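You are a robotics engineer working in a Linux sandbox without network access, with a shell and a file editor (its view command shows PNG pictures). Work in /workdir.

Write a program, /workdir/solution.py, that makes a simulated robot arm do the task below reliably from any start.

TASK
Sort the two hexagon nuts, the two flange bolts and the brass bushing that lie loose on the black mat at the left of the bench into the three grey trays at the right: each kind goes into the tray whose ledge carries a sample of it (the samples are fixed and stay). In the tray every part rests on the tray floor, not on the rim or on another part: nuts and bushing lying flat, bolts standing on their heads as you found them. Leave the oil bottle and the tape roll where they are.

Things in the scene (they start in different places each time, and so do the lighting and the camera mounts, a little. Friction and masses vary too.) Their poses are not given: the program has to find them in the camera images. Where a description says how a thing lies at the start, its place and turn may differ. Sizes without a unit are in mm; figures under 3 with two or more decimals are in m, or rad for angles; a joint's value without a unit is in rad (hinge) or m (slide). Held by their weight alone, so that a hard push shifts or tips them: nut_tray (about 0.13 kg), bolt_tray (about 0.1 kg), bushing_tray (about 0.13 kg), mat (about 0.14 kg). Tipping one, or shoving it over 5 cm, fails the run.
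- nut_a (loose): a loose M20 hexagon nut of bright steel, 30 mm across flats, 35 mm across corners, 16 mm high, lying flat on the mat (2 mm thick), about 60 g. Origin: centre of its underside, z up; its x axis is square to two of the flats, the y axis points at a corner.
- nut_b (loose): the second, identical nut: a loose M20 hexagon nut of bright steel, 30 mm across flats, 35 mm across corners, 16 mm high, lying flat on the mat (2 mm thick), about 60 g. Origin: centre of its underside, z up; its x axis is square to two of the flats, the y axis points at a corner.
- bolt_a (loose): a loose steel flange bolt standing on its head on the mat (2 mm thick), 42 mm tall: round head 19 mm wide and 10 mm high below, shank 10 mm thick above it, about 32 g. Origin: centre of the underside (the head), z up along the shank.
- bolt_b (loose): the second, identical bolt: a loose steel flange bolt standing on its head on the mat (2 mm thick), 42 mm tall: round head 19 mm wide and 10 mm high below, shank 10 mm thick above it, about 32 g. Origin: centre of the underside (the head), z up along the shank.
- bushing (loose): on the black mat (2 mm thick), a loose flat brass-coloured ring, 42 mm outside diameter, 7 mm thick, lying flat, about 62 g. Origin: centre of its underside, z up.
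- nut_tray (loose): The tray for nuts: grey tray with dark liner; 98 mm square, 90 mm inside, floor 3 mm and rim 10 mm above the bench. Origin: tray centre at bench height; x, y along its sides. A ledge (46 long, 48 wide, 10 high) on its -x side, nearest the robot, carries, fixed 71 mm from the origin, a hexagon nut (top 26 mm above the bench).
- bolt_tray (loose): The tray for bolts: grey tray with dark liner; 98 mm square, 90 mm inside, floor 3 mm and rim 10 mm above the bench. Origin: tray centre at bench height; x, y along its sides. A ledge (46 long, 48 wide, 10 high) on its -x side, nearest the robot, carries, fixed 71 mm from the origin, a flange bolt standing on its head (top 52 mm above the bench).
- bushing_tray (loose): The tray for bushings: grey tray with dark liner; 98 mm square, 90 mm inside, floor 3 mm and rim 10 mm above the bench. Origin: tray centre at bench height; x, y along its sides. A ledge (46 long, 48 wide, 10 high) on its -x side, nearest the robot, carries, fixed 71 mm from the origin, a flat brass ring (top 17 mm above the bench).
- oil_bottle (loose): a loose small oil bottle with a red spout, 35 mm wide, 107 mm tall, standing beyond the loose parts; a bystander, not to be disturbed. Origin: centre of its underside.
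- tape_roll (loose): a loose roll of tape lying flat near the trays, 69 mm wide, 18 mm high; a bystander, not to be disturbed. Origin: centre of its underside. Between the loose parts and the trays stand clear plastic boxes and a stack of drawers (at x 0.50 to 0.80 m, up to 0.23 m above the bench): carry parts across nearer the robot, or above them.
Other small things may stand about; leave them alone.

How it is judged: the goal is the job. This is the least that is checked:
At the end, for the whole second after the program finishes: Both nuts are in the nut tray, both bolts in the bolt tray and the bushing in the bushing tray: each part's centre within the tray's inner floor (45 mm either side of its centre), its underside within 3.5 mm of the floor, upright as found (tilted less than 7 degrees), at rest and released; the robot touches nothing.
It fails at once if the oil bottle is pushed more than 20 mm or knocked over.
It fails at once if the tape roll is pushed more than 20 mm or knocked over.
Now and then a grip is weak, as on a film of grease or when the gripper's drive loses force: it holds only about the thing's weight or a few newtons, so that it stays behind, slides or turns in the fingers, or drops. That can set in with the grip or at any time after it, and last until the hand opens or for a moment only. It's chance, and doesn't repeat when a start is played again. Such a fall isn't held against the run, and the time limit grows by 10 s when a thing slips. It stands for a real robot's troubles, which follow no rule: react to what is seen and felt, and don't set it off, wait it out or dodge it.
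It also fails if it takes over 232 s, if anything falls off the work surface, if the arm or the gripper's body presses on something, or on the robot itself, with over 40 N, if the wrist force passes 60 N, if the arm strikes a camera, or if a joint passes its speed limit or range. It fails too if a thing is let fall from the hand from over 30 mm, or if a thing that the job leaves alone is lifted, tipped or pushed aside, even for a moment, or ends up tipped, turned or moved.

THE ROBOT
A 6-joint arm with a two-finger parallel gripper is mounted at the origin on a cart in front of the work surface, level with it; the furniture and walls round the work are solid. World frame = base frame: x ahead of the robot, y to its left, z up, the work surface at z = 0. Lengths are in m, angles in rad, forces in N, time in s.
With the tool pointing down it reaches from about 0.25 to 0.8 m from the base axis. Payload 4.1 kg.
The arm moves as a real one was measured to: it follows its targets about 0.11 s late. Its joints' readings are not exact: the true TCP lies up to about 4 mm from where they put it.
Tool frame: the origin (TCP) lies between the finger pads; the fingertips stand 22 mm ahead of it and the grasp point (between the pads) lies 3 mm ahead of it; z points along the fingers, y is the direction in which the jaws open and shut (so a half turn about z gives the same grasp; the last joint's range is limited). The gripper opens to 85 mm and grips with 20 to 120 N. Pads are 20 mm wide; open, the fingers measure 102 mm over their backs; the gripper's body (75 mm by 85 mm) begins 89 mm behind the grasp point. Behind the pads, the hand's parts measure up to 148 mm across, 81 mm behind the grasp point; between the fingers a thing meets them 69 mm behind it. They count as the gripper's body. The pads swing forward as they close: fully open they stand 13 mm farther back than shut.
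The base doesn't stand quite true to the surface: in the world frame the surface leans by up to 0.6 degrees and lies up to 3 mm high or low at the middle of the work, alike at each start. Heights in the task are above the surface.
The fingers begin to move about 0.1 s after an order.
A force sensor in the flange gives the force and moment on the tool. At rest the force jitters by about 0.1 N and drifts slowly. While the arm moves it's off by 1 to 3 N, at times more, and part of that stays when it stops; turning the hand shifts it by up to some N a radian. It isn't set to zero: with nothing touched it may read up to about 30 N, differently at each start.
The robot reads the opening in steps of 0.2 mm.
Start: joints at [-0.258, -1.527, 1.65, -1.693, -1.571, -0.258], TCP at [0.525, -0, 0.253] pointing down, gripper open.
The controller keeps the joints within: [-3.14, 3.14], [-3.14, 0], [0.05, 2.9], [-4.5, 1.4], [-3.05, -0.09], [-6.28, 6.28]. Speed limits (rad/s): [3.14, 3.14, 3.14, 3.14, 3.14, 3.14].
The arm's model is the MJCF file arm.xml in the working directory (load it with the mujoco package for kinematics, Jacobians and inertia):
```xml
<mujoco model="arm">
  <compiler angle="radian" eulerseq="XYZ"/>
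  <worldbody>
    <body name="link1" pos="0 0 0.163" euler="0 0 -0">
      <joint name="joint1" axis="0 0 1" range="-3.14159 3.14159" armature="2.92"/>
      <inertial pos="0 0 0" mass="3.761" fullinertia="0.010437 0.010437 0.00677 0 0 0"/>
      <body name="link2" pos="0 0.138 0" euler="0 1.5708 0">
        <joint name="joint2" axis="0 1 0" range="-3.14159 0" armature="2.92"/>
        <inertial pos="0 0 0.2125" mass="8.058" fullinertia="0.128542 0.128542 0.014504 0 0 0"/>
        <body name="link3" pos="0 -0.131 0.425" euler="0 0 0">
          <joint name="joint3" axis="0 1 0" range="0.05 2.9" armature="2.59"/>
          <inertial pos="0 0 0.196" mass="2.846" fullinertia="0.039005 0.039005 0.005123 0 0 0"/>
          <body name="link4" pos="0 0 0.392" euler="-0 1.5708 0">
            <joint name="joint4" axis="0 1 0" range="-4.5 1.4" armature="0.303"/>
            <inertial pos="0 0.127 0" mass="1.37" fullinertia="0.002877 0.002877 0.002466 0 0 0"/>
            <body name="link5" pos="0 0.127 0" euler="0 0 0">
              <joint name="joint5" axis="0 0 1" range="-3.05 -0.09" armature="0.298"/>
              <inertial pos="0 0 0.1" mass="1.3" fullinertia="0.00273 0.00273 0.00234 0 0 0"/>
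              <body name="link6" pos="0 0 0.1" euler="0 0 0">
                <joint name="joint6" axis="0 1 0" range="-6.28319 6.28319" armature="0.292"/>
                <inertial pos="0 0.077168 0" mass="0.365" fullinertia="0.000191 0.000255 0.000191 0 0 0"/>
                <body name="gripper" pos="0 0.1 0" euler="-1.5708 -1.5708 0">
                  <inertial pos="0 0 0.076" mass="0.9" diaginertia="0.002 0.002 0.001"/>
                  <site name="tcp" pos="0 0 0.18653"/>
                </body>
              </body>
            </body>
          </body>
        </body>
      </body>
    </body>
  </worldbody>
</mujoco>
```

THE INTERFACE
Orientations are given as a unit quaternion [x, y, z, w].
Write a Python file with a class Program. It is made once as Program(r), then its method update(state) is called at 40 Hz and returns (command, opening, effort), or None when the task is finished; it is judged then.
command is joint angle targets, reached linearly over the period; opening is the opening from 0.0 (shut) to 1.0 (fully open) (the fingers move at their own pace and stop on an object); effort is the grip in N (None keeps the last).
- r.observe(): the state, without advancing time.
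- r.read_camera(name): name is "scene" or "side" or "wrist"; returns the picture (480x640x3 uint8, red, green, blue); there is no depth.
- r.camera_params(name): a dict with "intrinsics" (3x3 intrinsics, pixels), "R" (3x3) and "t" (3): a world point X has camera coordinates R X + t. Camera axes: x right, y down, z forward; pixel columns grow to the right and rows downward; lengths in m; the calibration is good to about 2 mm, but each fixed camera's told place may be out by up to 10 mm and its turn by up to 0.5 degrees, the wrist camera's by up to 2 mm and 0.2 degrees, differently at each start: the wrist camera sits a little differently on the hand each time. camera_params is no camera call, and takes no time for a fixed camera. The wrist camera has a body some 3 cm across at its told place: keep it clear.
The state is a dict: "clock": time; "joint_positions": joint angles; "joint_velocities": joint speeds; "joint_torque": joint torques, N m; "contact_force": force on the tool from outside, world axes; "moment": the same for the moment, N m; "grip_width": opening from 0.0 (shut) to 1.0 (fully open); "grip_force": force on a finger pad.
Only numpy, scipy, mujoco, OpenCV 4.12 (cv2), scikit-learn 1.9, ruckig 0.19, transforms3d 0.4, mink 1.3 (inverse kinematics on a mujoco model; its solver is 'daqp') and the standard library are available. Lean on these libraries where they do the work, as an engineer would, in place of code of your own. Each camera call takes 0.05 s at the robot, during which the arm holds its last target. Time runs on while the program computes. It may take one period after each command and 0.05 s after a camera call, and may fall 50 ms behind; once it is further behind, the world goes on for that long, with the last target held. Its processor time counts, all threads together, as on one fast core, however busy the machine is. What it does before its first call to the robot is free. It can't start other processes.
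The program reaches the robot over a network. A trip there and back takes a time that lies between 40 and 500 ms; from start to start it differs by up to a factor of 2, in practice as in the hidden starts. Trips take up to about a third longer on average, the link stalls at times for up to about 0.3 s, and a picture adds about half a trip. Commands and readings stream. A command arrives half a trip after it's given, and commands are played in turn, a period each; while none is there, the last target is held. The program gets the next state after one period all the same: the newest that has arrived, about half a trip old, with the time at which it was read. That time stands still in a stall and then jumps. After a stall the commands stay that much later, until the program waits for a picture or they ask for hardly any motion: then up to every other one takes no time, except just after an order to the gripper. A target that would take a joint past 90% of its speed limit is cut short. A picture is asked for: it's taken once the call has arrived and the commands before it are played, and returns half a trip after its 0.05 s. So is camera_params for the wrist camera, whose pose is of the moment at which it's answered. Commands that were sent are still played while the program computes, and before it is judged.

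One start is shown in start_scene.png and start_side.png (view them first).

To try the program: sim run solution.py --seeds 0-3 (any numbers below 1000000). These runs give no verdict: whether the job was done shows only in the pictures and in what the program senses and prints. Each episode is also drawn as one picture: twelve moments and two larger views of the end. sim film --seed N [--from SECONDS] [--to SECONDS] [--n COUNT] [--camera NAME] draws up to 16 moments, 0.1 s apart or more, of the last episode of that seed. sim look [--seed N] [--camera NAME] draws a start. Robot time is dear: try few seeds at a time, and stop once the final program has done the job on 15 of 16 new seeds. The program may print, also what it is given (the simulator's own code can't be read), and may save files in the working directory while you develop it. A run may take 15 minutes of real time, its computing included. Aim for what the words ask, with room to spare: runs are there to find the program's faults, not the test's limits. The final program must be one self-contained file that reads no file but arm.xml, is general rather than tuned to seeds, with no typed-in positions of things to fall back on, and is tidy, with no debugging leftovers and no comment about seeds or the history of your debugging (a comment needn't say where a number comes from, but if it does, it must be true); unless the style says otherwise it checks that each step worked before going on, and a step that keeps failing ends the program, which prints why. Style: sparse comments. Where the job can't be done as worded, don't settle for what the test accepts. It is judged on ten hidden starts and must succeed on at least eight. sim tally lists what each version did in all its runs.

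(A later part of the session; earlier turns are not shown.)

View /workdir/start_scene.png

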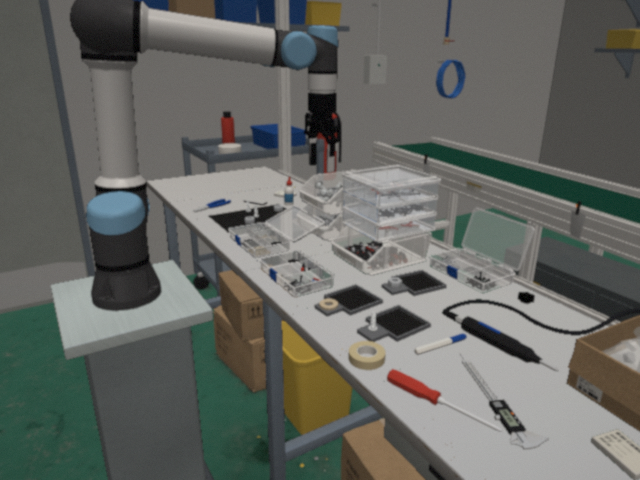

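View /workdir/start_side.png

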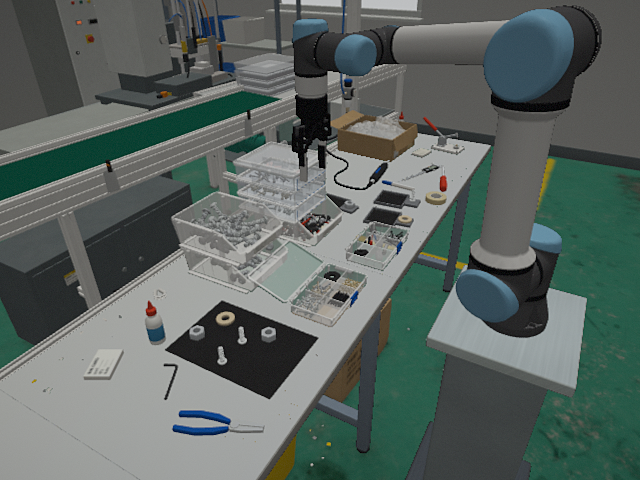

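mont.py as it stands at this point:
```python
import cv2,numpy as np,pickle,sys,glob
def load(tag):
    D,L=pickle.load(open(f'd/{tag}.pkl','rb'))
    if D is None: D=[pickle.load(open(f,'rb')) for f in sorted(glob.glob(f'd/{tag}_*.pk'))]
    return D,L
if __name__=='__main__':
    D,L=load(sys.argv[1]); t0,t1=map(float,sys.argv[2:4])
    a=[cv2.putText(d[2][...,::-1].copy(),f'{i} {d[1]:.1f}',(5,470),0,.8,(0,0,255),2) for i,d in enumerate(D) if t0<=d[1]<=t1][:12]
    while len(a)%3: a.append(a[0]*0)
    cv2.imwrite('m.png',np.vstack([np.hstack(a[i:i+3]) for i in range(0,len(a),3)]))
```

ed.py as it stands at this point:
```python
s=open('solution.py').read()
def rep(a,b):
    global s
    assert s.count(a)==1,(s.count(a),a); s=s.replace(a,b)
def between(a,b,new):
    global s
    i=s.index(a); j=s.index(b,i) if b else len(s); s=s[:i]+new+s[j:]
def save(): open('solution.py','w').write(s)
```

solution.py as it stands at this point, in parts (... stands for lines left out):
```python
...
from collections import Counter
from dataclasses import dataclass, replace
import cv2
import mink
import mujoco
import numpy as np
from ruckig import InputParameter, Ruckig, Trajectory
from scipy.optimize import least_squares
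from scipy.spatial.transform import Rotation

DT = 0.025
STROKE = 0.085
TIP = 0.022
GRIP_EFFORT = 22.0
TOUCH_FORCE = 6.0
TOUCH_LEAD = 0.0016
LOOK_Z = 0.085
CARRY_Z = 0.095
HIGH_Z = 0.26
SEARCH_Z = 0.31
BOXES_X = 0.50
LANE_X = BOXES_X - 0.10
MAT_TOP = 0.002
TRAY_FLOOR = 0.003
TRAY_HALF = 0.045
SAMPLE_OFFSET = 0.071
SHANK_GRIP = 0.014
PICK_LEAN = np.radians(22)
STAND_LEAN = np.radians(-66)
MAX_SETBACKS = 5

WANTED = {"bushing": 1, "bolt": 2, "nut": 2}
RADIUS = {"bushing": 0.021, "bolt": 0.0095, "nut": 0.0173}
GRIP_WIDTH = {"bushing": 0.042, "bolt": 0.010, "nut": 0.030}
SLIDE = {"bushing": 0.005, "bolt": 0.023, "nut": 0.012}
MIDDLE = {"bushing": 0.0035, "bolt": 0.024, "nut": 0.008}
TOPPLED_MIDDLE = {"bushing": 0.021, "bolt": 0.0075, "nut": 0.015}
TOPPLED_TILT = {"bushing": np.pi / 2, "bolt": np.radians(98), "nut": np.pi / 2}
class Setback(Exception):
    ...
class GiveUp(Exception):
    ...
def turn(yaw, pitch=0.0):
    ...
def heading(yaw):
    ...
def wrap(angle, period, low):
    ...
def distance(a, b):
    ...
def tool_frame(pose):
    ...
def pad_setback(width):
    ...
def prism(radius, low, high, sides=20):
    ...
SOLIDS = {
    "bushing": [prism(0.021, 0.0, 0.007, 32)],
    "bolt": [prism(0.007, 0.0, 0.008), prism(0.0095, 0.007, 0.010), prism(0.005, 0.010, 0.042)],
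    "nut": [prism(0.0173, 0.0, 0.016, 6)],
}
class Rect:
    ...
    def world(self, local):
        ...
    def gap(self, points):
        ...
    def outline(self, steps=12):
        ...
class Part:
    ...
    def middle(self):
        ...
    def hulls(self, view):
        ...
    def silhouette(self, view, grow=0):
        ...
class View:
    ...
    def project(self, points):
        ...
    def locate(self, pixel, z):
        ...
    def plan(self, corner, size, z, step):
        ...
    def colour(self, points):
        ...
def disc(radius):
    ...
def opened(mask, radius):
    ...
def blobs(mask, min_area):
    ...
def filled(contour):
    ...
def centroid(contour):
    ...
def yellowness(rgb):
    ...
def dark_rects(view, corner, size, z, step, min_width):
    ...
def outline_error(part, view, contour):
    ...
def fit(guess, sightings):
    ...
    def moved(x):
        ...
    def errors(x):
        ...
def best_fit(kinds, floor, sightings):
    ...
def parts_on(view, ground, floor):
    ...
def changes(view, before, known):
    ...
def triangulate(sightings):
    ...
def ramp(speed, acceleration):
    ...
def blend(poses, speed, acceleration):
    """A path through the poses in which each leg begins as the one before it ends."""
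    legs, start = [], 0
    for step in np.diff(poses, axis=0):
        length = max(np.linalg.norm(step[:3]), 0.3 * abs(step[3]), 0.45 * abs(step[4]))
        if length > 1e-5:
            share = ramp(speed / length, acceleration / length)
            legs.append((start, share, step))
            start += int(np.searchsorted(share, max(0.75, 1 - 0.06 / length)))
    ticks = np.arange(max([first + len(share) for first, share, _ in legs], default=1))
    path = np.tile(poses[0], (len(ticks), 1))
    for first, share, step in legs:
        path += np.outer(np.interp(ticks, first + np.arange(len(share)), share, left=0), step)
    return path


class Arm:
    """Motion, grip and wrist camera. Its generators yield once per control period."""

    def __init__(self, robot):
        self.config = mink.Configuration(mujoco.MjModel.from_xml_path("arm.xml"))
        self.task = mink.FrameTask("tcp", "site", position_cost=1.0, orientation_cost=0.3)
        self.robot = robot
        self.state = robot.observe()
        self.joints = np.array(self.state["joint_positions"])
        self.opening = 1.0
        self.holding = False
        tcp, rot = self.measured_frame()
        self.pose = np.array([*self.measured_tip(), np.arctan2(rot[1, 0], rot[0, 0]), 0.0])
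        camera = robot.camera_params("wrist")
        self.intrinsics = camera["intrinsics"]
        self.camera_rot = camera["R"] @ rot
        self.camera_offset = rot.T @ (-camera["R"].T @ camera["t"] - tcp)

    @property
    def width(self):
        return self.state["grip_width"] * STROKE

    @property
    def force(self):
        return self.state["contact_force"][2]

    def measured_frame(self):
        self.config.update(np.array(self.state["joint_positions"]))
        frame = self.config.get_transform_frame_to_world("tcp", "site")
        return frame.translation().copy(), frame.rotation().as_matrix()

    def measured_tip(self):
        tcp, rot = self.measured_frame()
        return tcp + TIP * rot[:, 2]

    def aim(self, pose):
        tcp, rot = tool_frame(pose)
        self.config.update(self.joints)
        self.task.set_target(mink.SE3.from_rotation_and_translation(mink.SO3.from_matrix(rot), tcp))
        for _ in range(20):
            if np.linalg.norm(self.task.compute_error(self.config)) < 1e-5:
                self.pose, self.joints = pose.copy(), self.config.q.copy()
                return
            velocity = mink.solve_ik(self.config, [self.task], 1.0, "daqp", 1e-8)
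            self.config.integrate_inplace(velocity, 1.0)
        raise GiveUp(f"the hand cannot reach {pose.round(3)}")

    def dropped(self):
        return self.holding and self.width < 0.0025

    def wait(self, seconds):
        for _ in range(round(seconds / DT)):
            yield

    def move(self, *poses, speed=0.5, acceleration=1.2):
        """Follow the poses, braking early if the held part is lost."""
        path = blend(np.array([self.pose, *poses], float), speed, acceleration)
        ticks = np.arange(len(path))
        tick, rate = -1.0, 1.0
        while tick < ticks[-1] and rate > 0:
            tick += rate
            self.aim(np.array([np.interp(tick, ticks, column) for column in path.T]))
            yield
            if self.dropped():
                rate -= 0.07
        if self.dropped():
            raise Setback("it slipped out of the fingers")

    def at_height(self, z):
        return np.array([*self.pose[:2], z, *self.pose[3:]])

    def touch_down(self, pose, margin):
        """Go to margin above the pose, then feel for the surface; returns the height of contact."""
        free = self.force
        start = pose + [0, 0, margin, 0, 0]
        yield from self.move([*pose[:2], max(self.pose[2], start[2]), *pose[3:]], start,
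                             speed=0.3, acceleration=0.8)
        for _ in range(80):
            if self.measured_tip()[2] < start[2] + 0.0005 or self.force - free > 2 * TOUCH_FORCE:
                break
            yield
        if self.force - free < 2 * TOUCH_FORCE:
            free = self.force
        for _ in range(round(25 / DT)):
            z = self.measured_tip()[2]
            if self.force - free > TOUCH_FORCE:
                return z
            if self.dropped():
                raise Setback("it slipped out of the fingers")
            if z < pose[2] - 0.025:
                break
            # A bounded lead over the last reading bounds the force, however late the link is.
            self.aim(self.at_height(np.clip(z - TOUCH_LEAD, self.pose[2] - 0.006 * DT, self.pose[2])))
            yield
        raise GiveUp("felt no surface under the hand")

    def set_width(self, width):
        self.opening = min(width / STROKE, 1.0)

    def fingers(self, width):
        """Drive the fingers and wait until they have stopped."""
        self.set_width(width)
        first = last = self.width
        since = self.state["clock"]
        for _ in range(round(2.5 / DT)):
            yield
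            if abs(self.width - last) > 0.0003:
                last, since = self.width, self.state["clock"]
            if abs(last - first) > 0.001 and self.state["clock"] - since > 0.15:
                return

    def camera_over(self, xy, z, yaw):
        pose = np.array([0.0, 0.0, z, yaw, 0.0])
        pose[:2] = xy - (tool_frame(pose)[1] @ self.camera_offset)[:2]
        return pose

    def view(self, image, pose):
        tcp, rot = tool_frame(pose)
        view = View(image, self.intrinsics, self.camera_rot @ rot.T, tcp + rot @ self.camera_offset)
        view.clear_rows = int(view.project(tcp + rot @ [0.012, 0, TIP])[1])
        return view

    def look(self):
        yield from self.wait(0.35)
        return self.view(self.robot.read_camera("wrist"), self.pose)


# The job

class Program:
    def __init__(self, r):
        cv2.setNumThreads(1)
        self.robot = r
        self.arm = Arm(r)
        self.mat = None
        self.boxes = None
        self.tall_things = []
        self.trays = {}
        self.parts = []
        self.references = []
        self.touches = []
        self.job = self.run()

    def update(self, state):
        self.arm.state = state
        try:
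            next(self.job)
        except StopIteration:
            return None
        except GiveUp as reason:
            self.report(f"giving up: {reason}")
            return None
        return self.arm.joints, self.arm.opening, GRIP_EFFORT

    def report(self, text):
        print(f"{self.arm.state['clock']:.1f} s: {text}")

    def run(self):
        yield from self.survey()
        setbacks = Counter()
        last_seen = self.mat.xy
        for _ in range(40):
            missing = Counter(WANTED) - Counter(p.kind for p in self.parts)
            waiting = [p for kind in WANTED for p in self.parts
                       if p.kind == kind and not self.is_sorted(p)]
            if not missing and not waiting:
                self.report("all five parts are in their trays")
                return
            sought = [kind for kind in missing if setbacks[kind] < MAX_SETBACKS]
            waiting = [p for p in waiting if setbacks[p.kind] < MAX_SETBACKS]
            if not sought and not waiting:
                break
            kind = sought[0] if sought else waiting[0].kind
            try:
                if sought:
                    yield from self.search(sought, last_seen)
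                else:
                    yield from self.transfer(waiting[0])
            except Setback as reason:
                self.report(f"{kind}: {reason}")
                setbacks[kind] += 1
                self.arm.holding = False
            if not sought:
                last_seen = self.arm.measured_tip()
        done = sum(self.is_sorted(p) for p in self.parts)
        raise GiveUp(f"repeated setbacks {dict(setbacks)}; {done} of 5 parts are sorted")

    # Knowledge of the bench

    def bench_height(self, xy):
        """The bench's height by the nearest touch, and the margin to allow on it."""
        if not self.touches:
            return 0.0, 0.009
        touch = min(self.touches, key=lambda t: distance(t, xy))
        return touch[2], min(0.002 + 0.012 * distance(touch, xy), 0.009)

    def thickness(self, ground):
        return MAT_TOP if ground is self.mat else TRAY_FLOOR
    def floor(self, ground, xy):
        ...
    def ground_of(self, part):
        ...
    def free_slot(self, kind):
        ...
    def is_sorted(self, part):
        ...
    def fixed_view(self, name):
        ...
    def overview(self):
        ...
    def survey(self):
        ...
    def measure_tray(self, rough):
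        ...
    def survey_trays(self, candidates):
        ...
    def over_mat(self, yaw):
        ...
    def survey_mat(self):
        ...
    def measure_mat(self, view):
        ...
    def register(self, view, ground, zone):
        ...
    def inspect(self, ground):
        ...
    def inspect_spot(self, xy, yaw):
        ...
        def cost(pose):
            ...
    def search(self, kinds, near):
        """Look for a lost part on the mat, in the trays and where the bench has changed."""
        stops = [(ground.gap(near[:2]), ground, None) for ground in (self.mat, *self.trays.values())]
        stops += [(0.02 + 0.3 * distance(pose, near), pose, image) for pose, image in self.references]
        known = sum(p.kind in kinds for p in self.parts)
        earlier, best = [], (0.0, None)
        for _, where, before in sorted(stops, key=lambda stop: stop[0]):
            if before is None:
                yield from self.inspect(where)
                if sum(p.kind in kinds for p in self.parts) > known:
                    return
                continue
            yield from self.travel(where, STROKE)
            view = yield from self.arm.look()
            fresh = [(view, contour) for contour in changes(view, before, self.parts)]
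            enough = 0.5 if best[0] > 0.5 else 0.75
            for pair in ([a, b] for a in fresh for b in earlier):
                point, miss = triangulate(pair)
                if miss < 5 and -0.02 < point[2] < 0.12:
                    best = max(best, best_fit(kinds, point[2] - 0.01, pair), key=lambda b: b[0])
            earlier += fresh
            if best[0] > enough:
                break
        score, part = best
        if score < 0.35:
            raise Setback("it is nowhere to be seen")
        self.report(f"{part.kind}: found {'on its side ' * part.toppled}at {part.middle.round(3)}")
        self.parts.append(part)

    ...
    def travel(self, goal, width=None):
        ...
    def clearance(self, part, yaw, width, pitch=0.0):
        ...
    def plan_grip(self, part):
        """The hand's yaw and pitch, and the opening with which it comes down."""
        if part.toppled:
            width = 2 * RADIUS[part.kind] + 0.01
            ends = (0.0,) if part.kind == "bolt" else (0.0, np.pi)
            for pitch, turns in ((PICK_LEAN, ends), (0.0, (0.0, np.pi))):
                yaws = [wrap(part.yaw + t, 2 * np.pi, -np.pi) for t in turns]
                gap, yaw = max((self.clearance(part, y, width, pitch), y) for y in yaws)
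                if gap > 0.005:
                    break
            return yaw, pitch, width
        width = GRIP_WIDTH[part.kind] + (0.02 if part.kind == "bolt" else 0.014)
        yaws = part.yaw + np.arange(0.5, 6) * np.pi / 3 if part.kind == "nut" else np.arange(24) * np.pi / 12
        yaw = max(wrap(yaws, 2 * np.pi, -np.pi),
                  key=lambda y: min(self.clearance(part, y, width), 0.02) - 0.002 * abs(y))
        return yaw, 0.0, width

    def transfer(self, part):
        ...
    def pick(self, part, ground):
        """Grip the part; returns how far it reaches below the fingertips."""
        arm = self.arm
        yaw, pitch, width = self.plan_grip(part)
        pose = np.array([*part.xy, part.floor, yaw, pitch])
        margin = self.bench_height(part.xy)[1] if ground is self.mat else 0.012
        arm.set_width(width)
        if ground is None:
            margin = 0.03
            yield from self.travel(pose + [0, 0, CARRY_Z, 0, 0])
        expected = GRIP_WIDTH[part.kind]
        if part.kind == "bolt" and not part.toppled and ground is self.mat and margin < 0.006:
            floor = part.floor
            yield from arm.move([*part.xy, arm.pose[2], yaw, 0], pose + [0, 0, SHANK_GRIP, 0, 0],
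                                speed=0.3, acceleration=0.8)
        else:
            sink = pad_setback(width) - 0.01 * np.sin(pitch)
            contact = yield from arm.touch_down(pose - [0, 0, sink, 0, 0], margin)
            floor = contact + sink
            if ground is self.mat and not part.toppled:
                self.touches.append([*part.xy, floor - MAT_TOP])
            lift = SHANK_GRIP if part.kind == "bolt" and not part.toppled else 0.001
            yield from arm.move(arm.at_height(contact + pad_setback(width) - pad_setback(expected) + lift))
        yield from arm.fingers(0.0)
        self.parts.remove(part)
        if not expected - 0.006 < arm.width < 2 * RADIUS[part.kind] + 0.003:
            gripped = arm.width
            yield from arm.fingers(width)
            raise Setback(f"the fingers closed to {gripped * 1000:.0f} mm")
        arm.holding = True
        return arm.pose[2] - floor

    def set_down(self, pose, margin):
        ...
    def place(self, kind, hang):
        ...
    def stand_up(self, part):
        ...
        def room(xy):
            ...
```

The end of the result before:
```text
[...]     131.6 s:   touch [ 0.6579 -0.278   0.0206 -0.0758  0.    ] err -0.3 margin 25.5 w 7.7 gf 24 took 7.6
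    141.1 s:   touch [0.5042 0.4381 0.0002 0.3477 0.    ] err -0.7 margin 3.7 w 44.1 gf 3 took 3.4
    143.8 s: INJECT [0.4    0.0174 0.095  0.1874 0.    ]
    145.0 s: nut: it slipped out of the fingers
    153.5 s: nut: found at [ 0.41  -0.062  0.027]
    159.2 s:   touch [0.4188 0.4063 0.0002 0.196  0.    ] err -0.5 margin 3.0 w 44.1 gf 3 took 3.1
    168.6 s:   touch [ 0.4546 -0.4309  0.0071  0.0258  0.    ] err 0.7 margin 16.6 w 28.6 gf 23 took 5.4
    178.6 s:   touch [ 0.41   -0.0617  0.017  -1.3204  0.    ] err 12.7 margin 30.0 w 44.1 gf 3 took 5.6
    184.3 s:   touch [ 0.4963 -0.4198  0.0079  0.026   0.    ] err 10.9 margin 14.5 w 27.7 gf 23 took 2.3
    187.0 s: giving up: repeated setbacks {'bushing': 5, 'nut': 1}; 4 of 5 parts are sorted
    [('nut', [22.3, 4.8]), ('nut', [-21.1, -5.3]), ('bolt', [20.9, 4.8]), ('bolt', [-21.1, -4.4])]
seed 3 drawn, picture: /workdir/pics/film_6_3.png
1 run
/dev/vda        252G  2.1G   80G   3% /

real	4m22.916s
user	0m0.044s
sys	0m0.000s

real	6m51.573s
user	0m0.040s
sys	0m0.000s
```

```bash
cd /workdir; python3 mont.py 5113 30 160; cp m.png m2.png; sim film --seed 3 --from 38 --to 96 --n 16 --camera wrist; sim film --seed 2 --from 44.5 --to 56 --n 16 --camera wrist
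python3 -c "
from mont import *
np.set_printoptions(precision=3,suppress=True,linewidth=150)
for t,a,b in ((422,44.6,46.5),(422,52.8,54.7),(5113,27.5,29.3)):
  D,L=load(t);print()
  for l in L[(L[:,0]>a)&(L[:,0]<b)][::4]: print(l[[0,1,2]],round(l[3]*1e3,1),round(l[6]*85,1),round(l[7]*85,1),l[8:].round(1))"
```

View /workdir/m2.png

```text
picture: /workdir/pics/part_0_3.png
picture: /workdir/pics/part_1_2.png

[44.625  0.416  0.346] 16.2 0.0 30.0 [  0.   -1.1  -4.  -15.1]
[44.708  0.416  0.346] 16.2 0.0 30.0 [  0.   -0.3  -3.9 -15.2]
[44.842  0.416  0.346] 16.2 0.0 30.0 [  0.   -0.6  -4.2 -16.5]
[44.942  0.416  0.346] 16.2 0.0 30.0 [  0.   -0.9  -4.7 -16. ]
[45.025  0.416  0.346] 16.2 0.0 30.0 [  0.   -0.5  -4.1 -16. ]
[45.133  0.416  0.346] 16.2 0.0 16.7 [  0.   -0.3  -3.7 -15.3]
[45.225  0.416  0.346] 16.2 0.0 7.7 [ 24.6  -1.2  -4.  -13.9]
[45.325  0.416  0.346] 16.2 0.0 7.7 [ 24.6  -1.   -3.7 -14. ]
[45.408  0.416  0.346] 16.8 0.0 7.7 [ 24.5  -0.9  -3.7 -14.4]
[45.492  0.416  0.346] 24.5 0.0 9.2 [  3.   -0.3  -3.9 -15.2]
[45.617  0.416  0.346] 43.4 0.0 9.4 [  1.4  -0.3  -4.1 -15.3]
[45.717  0.416  0.346] 67.1 0.0 9.4 [  1.4  -0.3  -4.  -15.1]
[45.817  0.416  0.346] 86.3 0.0 9.4 [  1.6  -0.5  -3.6 -16.1]
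[45.892  0.414  0.338] 94.2 0.0 9.4 [  1.6  -0.8  -4.4 -17.6]
[46.017  0.41   0.32 ] 95.0 0.0 9.1 [  1.6  -0.8  -4.1 -16.9]
[46.125  0.405  0.301] 95.0 0.0 0.0 [  0.   -1.6  -4.5 -15.7]
[46.217  0.403  0.289] 95.0 0.0 0.0 [  0.    0.   -3.5 -14.7]
[46.342  0.402  0.283] 95.0 0.0 0.0 [  0.   -0.2  -2.6 -15.6]
[46.425  0.401  0.282] 95.0 85.0 0.0 [  0.   -0.7  -4.1 -15. ]

[52.817  0.416  0.347] 16.6 30.0 30.0 [  0.   -0.6  -4.6 -14.5]
[52.917  0.416  0.347] 16.2 0.0 30.0 [  0.    0.1  -4.  -15.9]
[53.017  0.416  0.347] 16.2 0.0 30.0 [  0.    0.8  -4.1 -16.4]
[53.1    0.416  0.347] 16.2 0.0 30.0 [  0.   -0.1  -3.8 -16.5]
[53.208  0.416  0.347] 16.2 0.0 30.0 [  0.   -0.6  -3.8 -15.9]
[53.308  0.416  0.347] 16.2 0.0 21.6 [  0.   -0.3  -4.1 -15.7]
[53.4    0.416  0.347] 16.2 0.0 8.0 [ 16.1  -0.6  -3.7 -13.2]
[53.508  0.416  0.347] 16.2 0.0 7.7 [ 24.5  -0.8  -3.6 -14.3]
[53.558  0.416  0.347] 16.2 0.0 7.7 [ 24.5  -0.4  -4.3 -14.7]
[53.717  0.416  0.347] 17.8 0.0 9.2 [  3.2  -0.5  -3.8 -15.3]
[53.817  0.416  0.347] 28.3 0.0 9.4 [  2.3  -0.6  -3.9 -15.1]
[53.892  0.416  0.347] 49.2 0.0 9.4 [  2.3  -0.4  -3.9 -15.5]
[54.017  0.416  0.347] 72.7 0.0 9.4 [  2.2  -0.5  -3.9 -16.1]
[54.1    0.415  0.345] 89.3 0.0 9.4 [  2.1  -0.7  -3.9 -17.3]
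[54.217  0.413  0.335] 94.8 0.0 9.1 [  2.2  -0.5  -3.9 -17.9]
[54.292  0.409  0.316] 95.0 0.0 2.4 [  0.   -1.   -4.9 -16.8]
[54.408  0.405  0.299] 95.0 0.0 0.0 [  0.    0.   -4.4 -15.3]
[54.508  0.403  0.29 ] 95.0 0.0 0.0 [  0.   -0.2  -2.3 -14.7]
[54.617  0.402  0.287] 95.0 0.0 0.0 [  0.    0.2  -2.5 -15. ]
[54.667  0.402  0.287] 95.7 85.0 0.0 [  0.    0.1  -3.1 -15.2]

[27.517  0.422  0.321] 1.4 56.0 56.1 [12.5 -5.6 -4.4 25. ]
[27.608  0.422  0.321] 1.4 0.0 56.1 [13.3 -6.4 -4.9 27.1]
[27.675  0.422  0.321] 1.4 0.0 56.1 [ 1.8  2.3 -1.2  3.8]
[27.817  0.422  0.321] 1.4 0.0 56.1 [ 0.   5.  -0.4  0.7]
[27.9    0.422  0.321] 1.4 0.0 53.6 [ 0.   5.1 -0.3 -0.3]
[27.975  0.422  0.321] 1.4 0.0 42.7 [ 0.   5.2 -0.7 -0.2]
[28.108  0.422  0.321] 1.4 0.0 38.8 [21.2  1.7 -2.5  8.2]
[28.167  0.422  0.321] 1.4 0.0 38.8 [21.2  1.5 -2.3  8.2]
[28.308  0.422  0.321] 3.0 0.0 40.6 [ 4.3  5.4 -0.1  0.1]
[28.383  0.422  0.321] 13.6 0.0 40.6 [ 4.3  5.4 -0.4  0. ]
[28.517  0.422  0.321] 35.4 0.0 40.2 [ 6.7  5.3 -0.4  0.6]
[28.592  0.422  0.321] 61.8 0.0 40.2 [ 6.7  5.2 -0.2 -0.9]
[28.667  0.422  0.32 ] 83.3 0.0 40.1 [ 6.4  5.1 -0.5 -1.3]
[28.817  0.422  0.313] 93.5 0.0 14.1 [ 0.   4.8  0.4 -1.6]
[28.917  0.423  0.296] 95.0 0.0 0.0 [ 0.   4.5  0.2 -1.1]
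[28.967  0.423  0.278] 95.0 0.0 0.0 [ 0.   5.4 -0.4 -0.5]
[29.05   0.423  0.267] 95.0 0.0 0.0 [0.  5.  0.9 1. ]
[29.167  0.423  0.265] 95.0 85.0 0.0 [0.  5.4 1.3 0.9]
[29.283  0.424  0.265] 95.7 85.0 0.0 [0.  5.2 0.2 0.9]
```

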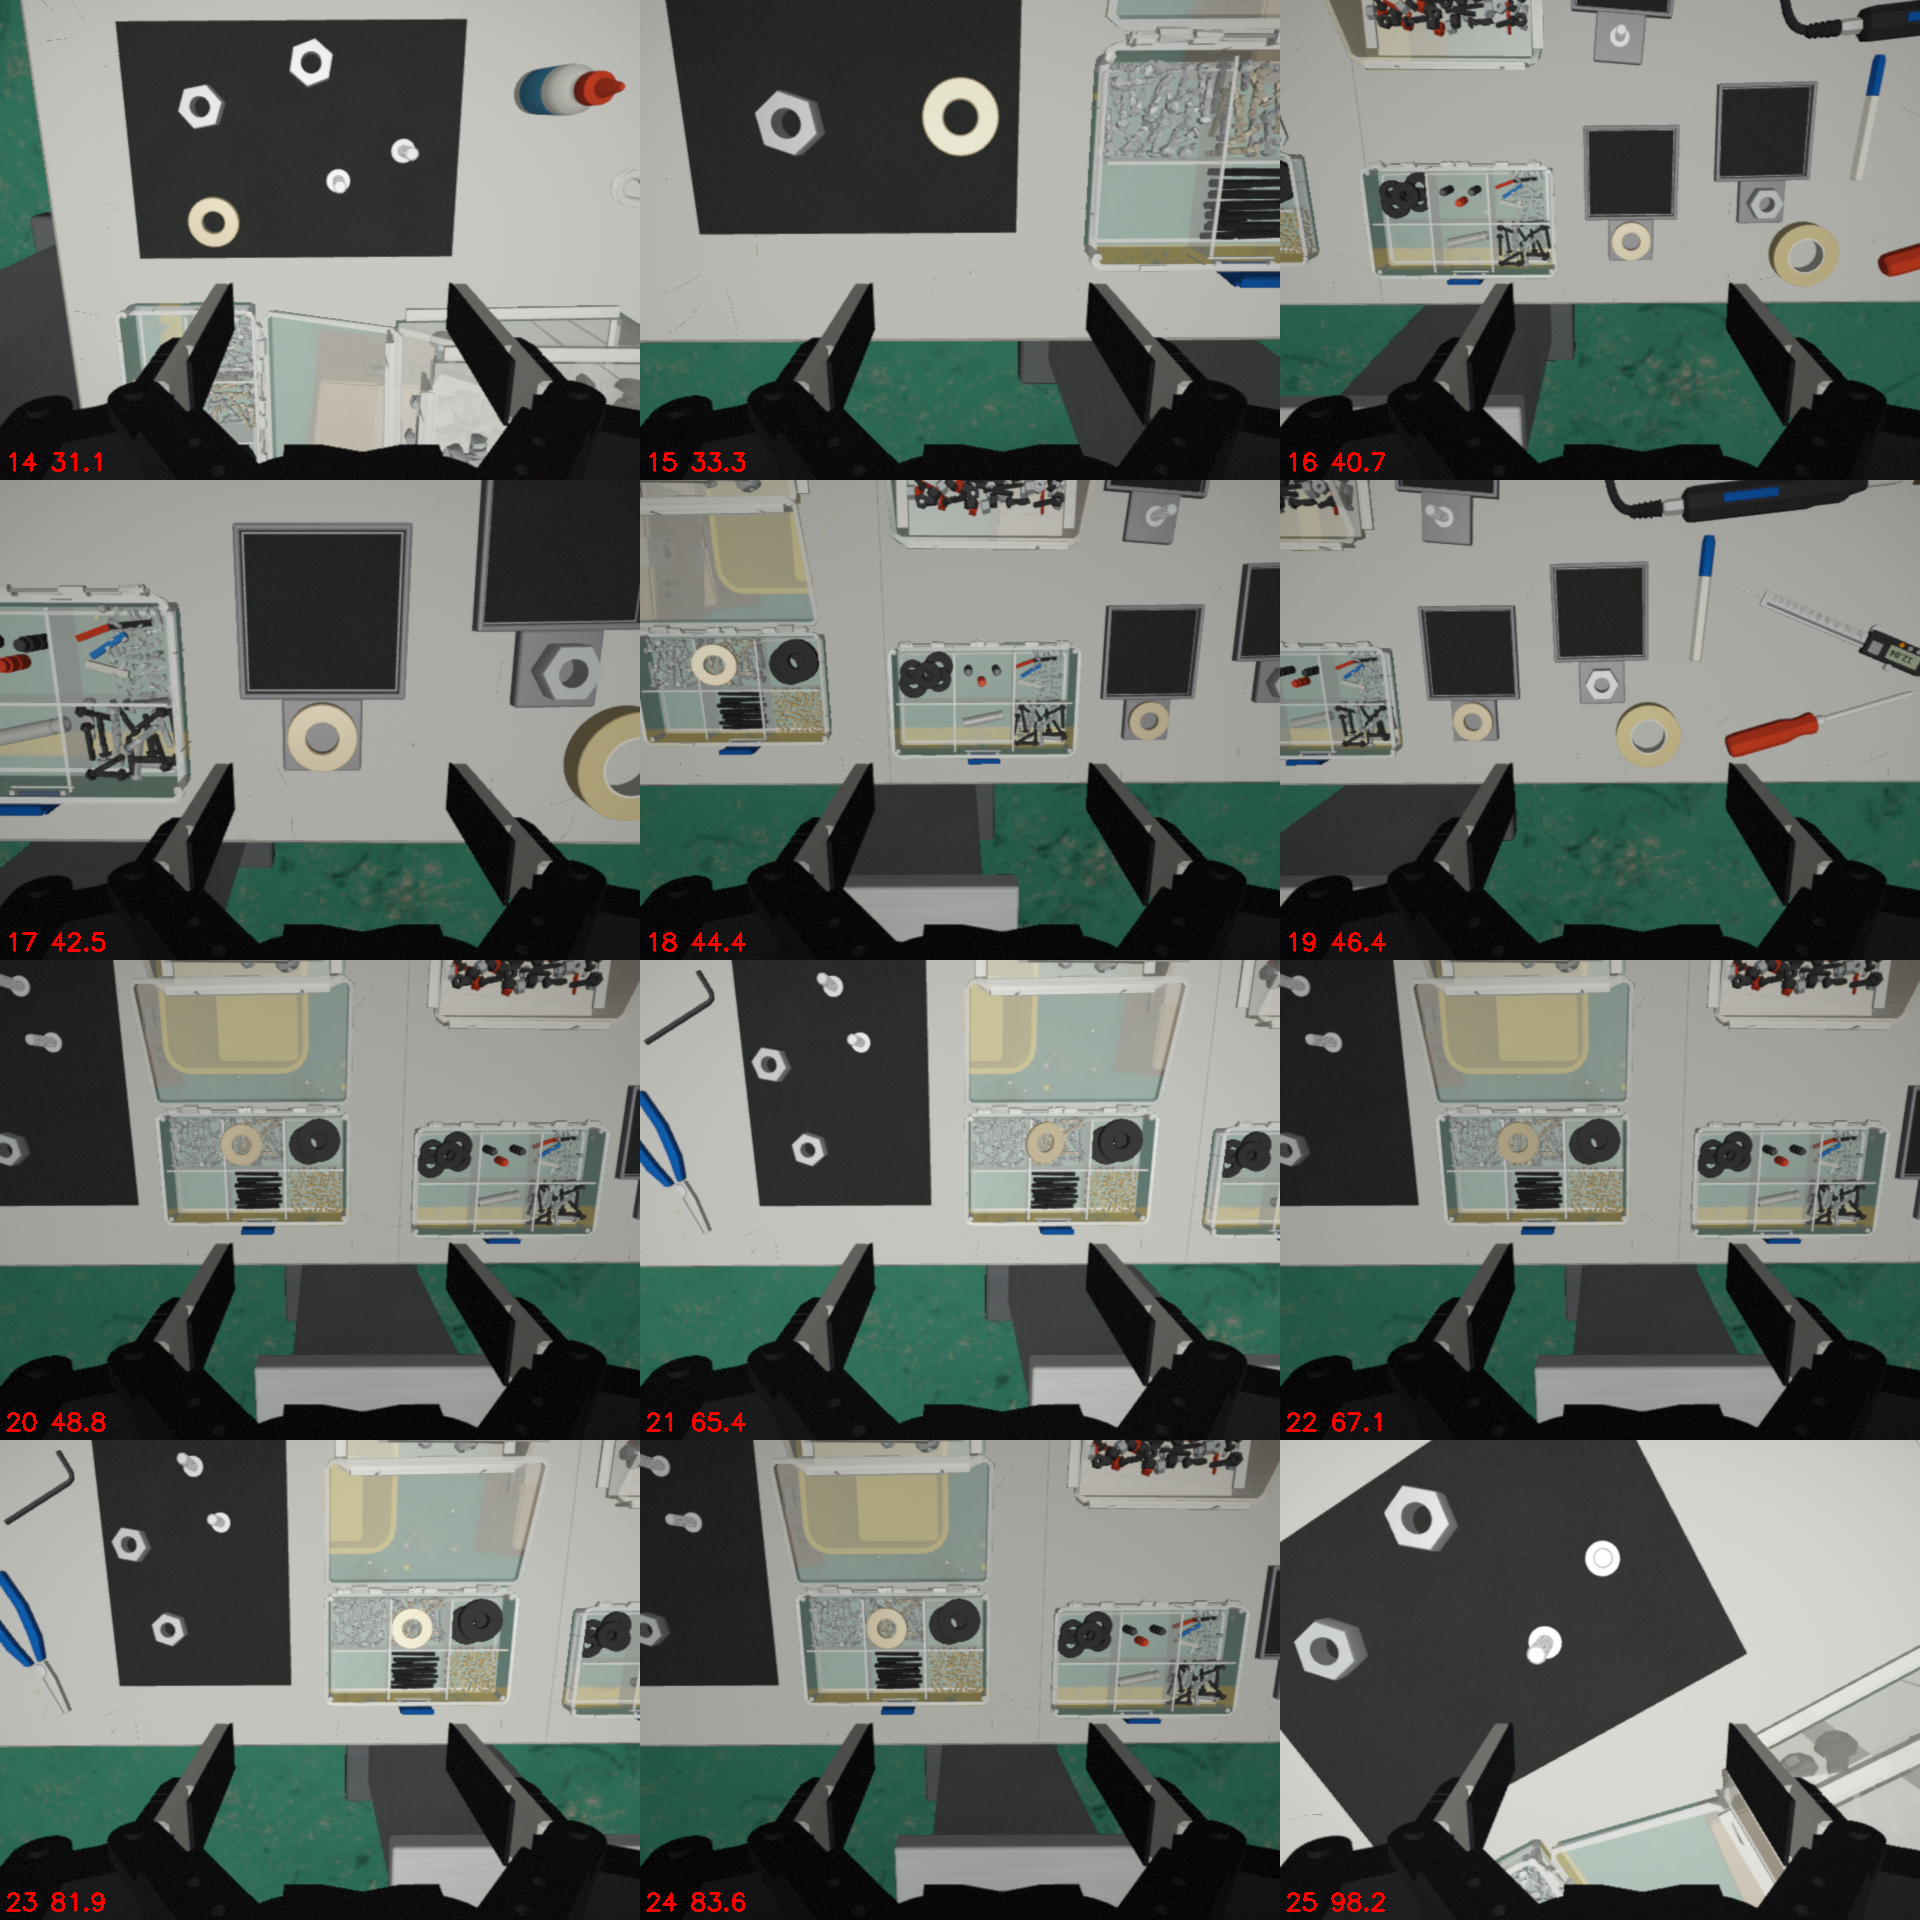

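```bash
cd /workdir; cat > e2.py <<'E'
from ed import *
rep("MAX_SETBACKS = 5","MAX_SETBACKS = 7")
rep("0.3 * abs(step[3])","0.36 * abs(step[3])")
rep("""        self.holding = False
        tcp, rot""","""        self.holding = False
        self.last_held = None
        tcp, rot""")
rep("""    def measured_frame(self):""","""    @property
    def firm(self):
        return self.state["grip_force"] > GRIP_EFFORT / 2 and self.width > SHUT

    def sense(self, state):
        self.state = state
        if self.holding and self.firm:
            self.last_held = self.measured_tip()[:2]

    def measured_frame(self):""")
rep("self.width < 0.0025","self.width < SHUT")
rep("TIP = 0.022\n","SHUT = 0.0025\nTIP = 0.022\n")
rep("self.arm.state = state","self.arm.sense(state)")
rep("        self.touches = []\n","        self.touches = []\n        self.grips = []\n")
between("    def run(self):","    # Knowledge",'''    def run(self):
        yield from self.survey()
        self.arm.last_held = self.mat.xy
        setbacks = Counter()
        for _ in range(3):
            yield from self.sort_all(setbacks)
            for kind in ("bushing", "bolt", "nut"):
                yield from self.inspect(self.trays[kind])
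            if not self.unsorted():
                self.report("all five parts are in their trays")
                return
        raise GiveUp(f"the last check of the trays keeps missing {dict(self.unsorted())}")

    def sort_all(self, setbacks):
        for _ in range(30):
            if not self.unsorted():
                return
            hopeful = [kind for kind in self.unsorted() if setbacks[kind] < MAX_SETBACKS]
            known = Counter(p.kind for p in self.parts)
            lost = [kind for kind in hopeful if known[kind] < WANTED[kind]]
            waiting = [p for kind in hopeful for p in self.parts
                       if p.kind == kind and not self.is_sorted(p)]
            if not hopeful:
                break
            # Awkward parts come last, when the mat is clear to work on.
            part = None if lost else min(waiting, key=lambda p: p.toppled or not self.ground_of(p))
            try:
                yield from self.transfer(part) if part else self.search(lost, self.arm.last_held)
            except Setback as reason:
                kind = part.kind if part else lost[0]
                self.report(f"{kind}: {reason}")
                setbacks[kind] += 1
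                self.arm.holding = False
        raise GiveUp(f"{dict(self.unsorted())} left unsorted after the setbacks {dict(setbacks)}")

''')
rep("""min(waiting, key=lambda p: p.toppled or not self.ground_of(p))""","""min(waiting, key=self.turn_of)""")
rep("""            # Awkward parts come last, when the mat is clear to work on.
""","")
rep("""    # Looking
""",'''    def unsorted(self):
        return Counter(WANTED) - Counter(p.kind for p in self.parts if self.is_sorted(p))

    def turn_of(self, part):
        """First what blocks a tray, then what stands on the mat, then the rest."""
        if any(tray.gap(part.xy) < 0.01 for tray in self.trays.values()):
            return 0
        return 1 if self.ground_of(part) is self.mat and not part.toppled else 2

    # Looking
''')
rep("ground.gap(near[:2])","ground.gap(near)")
rep("""        yaw = max(wrap(yaws, 2 * np.pi, -np.pi),
                  key=lambda y: min(self.clearance(part, y, width), 0.02) - 0.002 * abs(y))
        return yaw, 0.0, width
""","""        tried = [g[3] for g in self.grips if distance(g, part.xy) < 0.025 and self.mat.gap(g[:2]) > 0]

        def merit(yaw):
            novelty = min([abs(np.sin(yaw - t)) for t in tried], default=0)
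            return min(self.clearance(part, yaw, width), 0.02) - 0.002 * abs(yaw) + 0.02 * novelty

        return max(wrap(yaws, 2 * np.pi, -np.pi), key=merit), 0.0, width
""")
rep("""        yield from arm.fingers(0.0)
        self.parts.remove(part)
        if not expected - 0.006 < arm.width < 2 * RADIUS[part.kind] + 0.003:
            gripped = arm.width
            yield from arm.fingers(width)
            raise Setback(f"the fingers closed to {gripped * 1000:.0f} mm")
        arm.holding = True
        return arm.pose[2] - floor
""",'''        hang = arm.pose[2] - floor
        self.parts.remove(part)
        yield from self.grip(part.kind, width)
        return hang

    def grip(self, kind, opening):
        """Close, raise the part just clear and check that it is firmly held; else grip anew."""
        arm = self.arm
        pose = arm.pose.copy()
        self.grips.append(pose)
        arm.last_held = pose[:2]
        for _ in range(3):
            yield from arm.fingers(0.0)
            width = arm.width
            if not 0.9 * GRIP_WIDTH[kind] - 0.005 < width < 2 * RADIUS[kind] + 0.003:
                yield from arm.fingers(opening)
                raise Setback(f"the fingers closed to {width * 1000:.0f} mm")
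            yield from arm.move(arm.at_height(pose[2] + 0.003))
            yield from arm.until(lambda: arm.measured_tip()[2] > pose[2] + 0.002)
            if arm.firm:
                arm.holding = True
                return
            self.report(f"{kind}: the grip is weak")
            yield from arm.fingers(opening)
            yield from arm.move(pose)
        raise Setback("the grip stays weak")
''')
rep("""        for _ in range(80):
            if self.measured_tip()[2] < start[2] + 0.0005 or self.force - free > 2 * TOUCH_FORCE:
                break
            yield
""","""        yield from self.until(lambda: self.measured_tip()[2] < start[2] + 0.0005
                              or self.force - free > 2 * TOUCH_FORCE)
""")
rep("""    def move(self, *poses""","""    def until(self, condition):
        for _ in range(round(2 / DT)):
            if condition():
                return
            yield

    def move(self, *poses""")
save()
E
python3 e2.py; (cat solution.py hook.py drop.py; echo "PLAN={'bolt':.345}") > dev2.py; (cat solution.py hook.py drop.py; echo "PLAN={'bolt':-.20,'nut':-.22}") > dev3.py; (sim run dev2.py --seeds 4 > a.txt 2>&1 &  sim run dev3.py --seeds 5 > b.txt 2>&1; wait); cat a.txt b.txt
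```

```text
seed 4: stopped at 232.01 s: out of time (232.01 s, 7.5 s of it while the program computed)
  peaks (forces smoothed over 0.04 s; joint_speed as a share of its limit): {'wrist_N': 29.4, 'joint_speed': 0.7}
  printed:
    tag 12750 [ 0.0732 -0.0083 -0.1658]
    20.5 s: survey [ 0.0735 -0.0075 -0.1658] ['nut', 'nut', 'nut', 'bolt', 'bolt'] {'bushing': array([ 0.6342, -0.3022]), 'nut': array([ 0.3927, -0.2825]), 'bolt': array([ 0.4748, -0.4204])}
    39.6 s: bushing: found at [ 0.367 -0.186  0.04 ]
    48.4 s:   touch [0.5648 0.3228 0.0015 1.0472 0.    ] err 0.1 margin 9.0 w 30.0 gf 3 took 5.5
    50.4 s: INJECT [0.5648 0.3228 0.0639 1.0472 0.    ]
    51.4 s: bolt: it slipped out of the fingers
    71.5 s:   touch [ 0.4537 -0.4247  0.0171 -0.0707  0.    ] err 4.0 margin 32.0 w 7.8 gf 24 took 8.0
    89.8 s:   touch [ 0.4964 -0.4176  0.021  -0.0697  0.    ] err -0.0 margin 25.5 w 7.7 gf 25 took 7.3
    98.8 s:   touch [ 0.4804  0.4077 -0.0001  0.1027  0.    ] err -0.3 margin 3.4 w 44.1 gf 3 took 3.4
    100.4 s: nut: the fingers closed to 39 mm
    105.7 s:   touch [ 0.5567  0.423  -0.0004 -1.0095  0.    ] err -0.1 margin 2.9 w 44.1 gf 3 took 3.0
    115.3 s:   touch [ 0.3715 -0.2863  0.0075 -0.0928  0.    ] err -0.3 margin 15.9 w 28.4 gf 24 took 5.4
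    123.4 s:   touch [ 0.4359  0.3133 -0.0004 -0.2023  0.    ] err 0.6 margin 3.3 w 44.1 gf 3 took 2.9
    131.9 s:   touch [ 0.4144 -0.2803  0.0072 -0.0928  0.    ] err -0.1 margin 14.5 w 28.6 gf 23 took 5.1
    146.0 s:   touch [ 0.3669 -0.1857  0.0323  1.0472  0.    ] err -3.8 margin 30.0 w 56.1 gf 4 took 9.7
    148.3 s: bushing: the fingers closed to 0 mm
    160.9 s: bushing: found at [0.475 0.407 0.01 ]
    163.3 s: bushing: it is not where it was last seen
    190.0 s: bushing: it is nowhere to be seen
    216.9 s: bushing: it is nowhere to be seen
seed 4 drawn, picture: /workdir/pics/film_8_4.png
1 run
seed 5: ran (8.84 s)
  peaks (forces smoothed over 0.04 s; joint_speed as a share of its limit): {'wrist_N': 3.73, 'joint_speed': 0.28}
  printed:
    tag 2467 [ 0.0732 -0.0083 -0.1658]
    6.9 s: giving up: the trays' samples cannot be told apart
seed 5 drawn, picture: /workdir/pics/film_7_5.png
1 run
```

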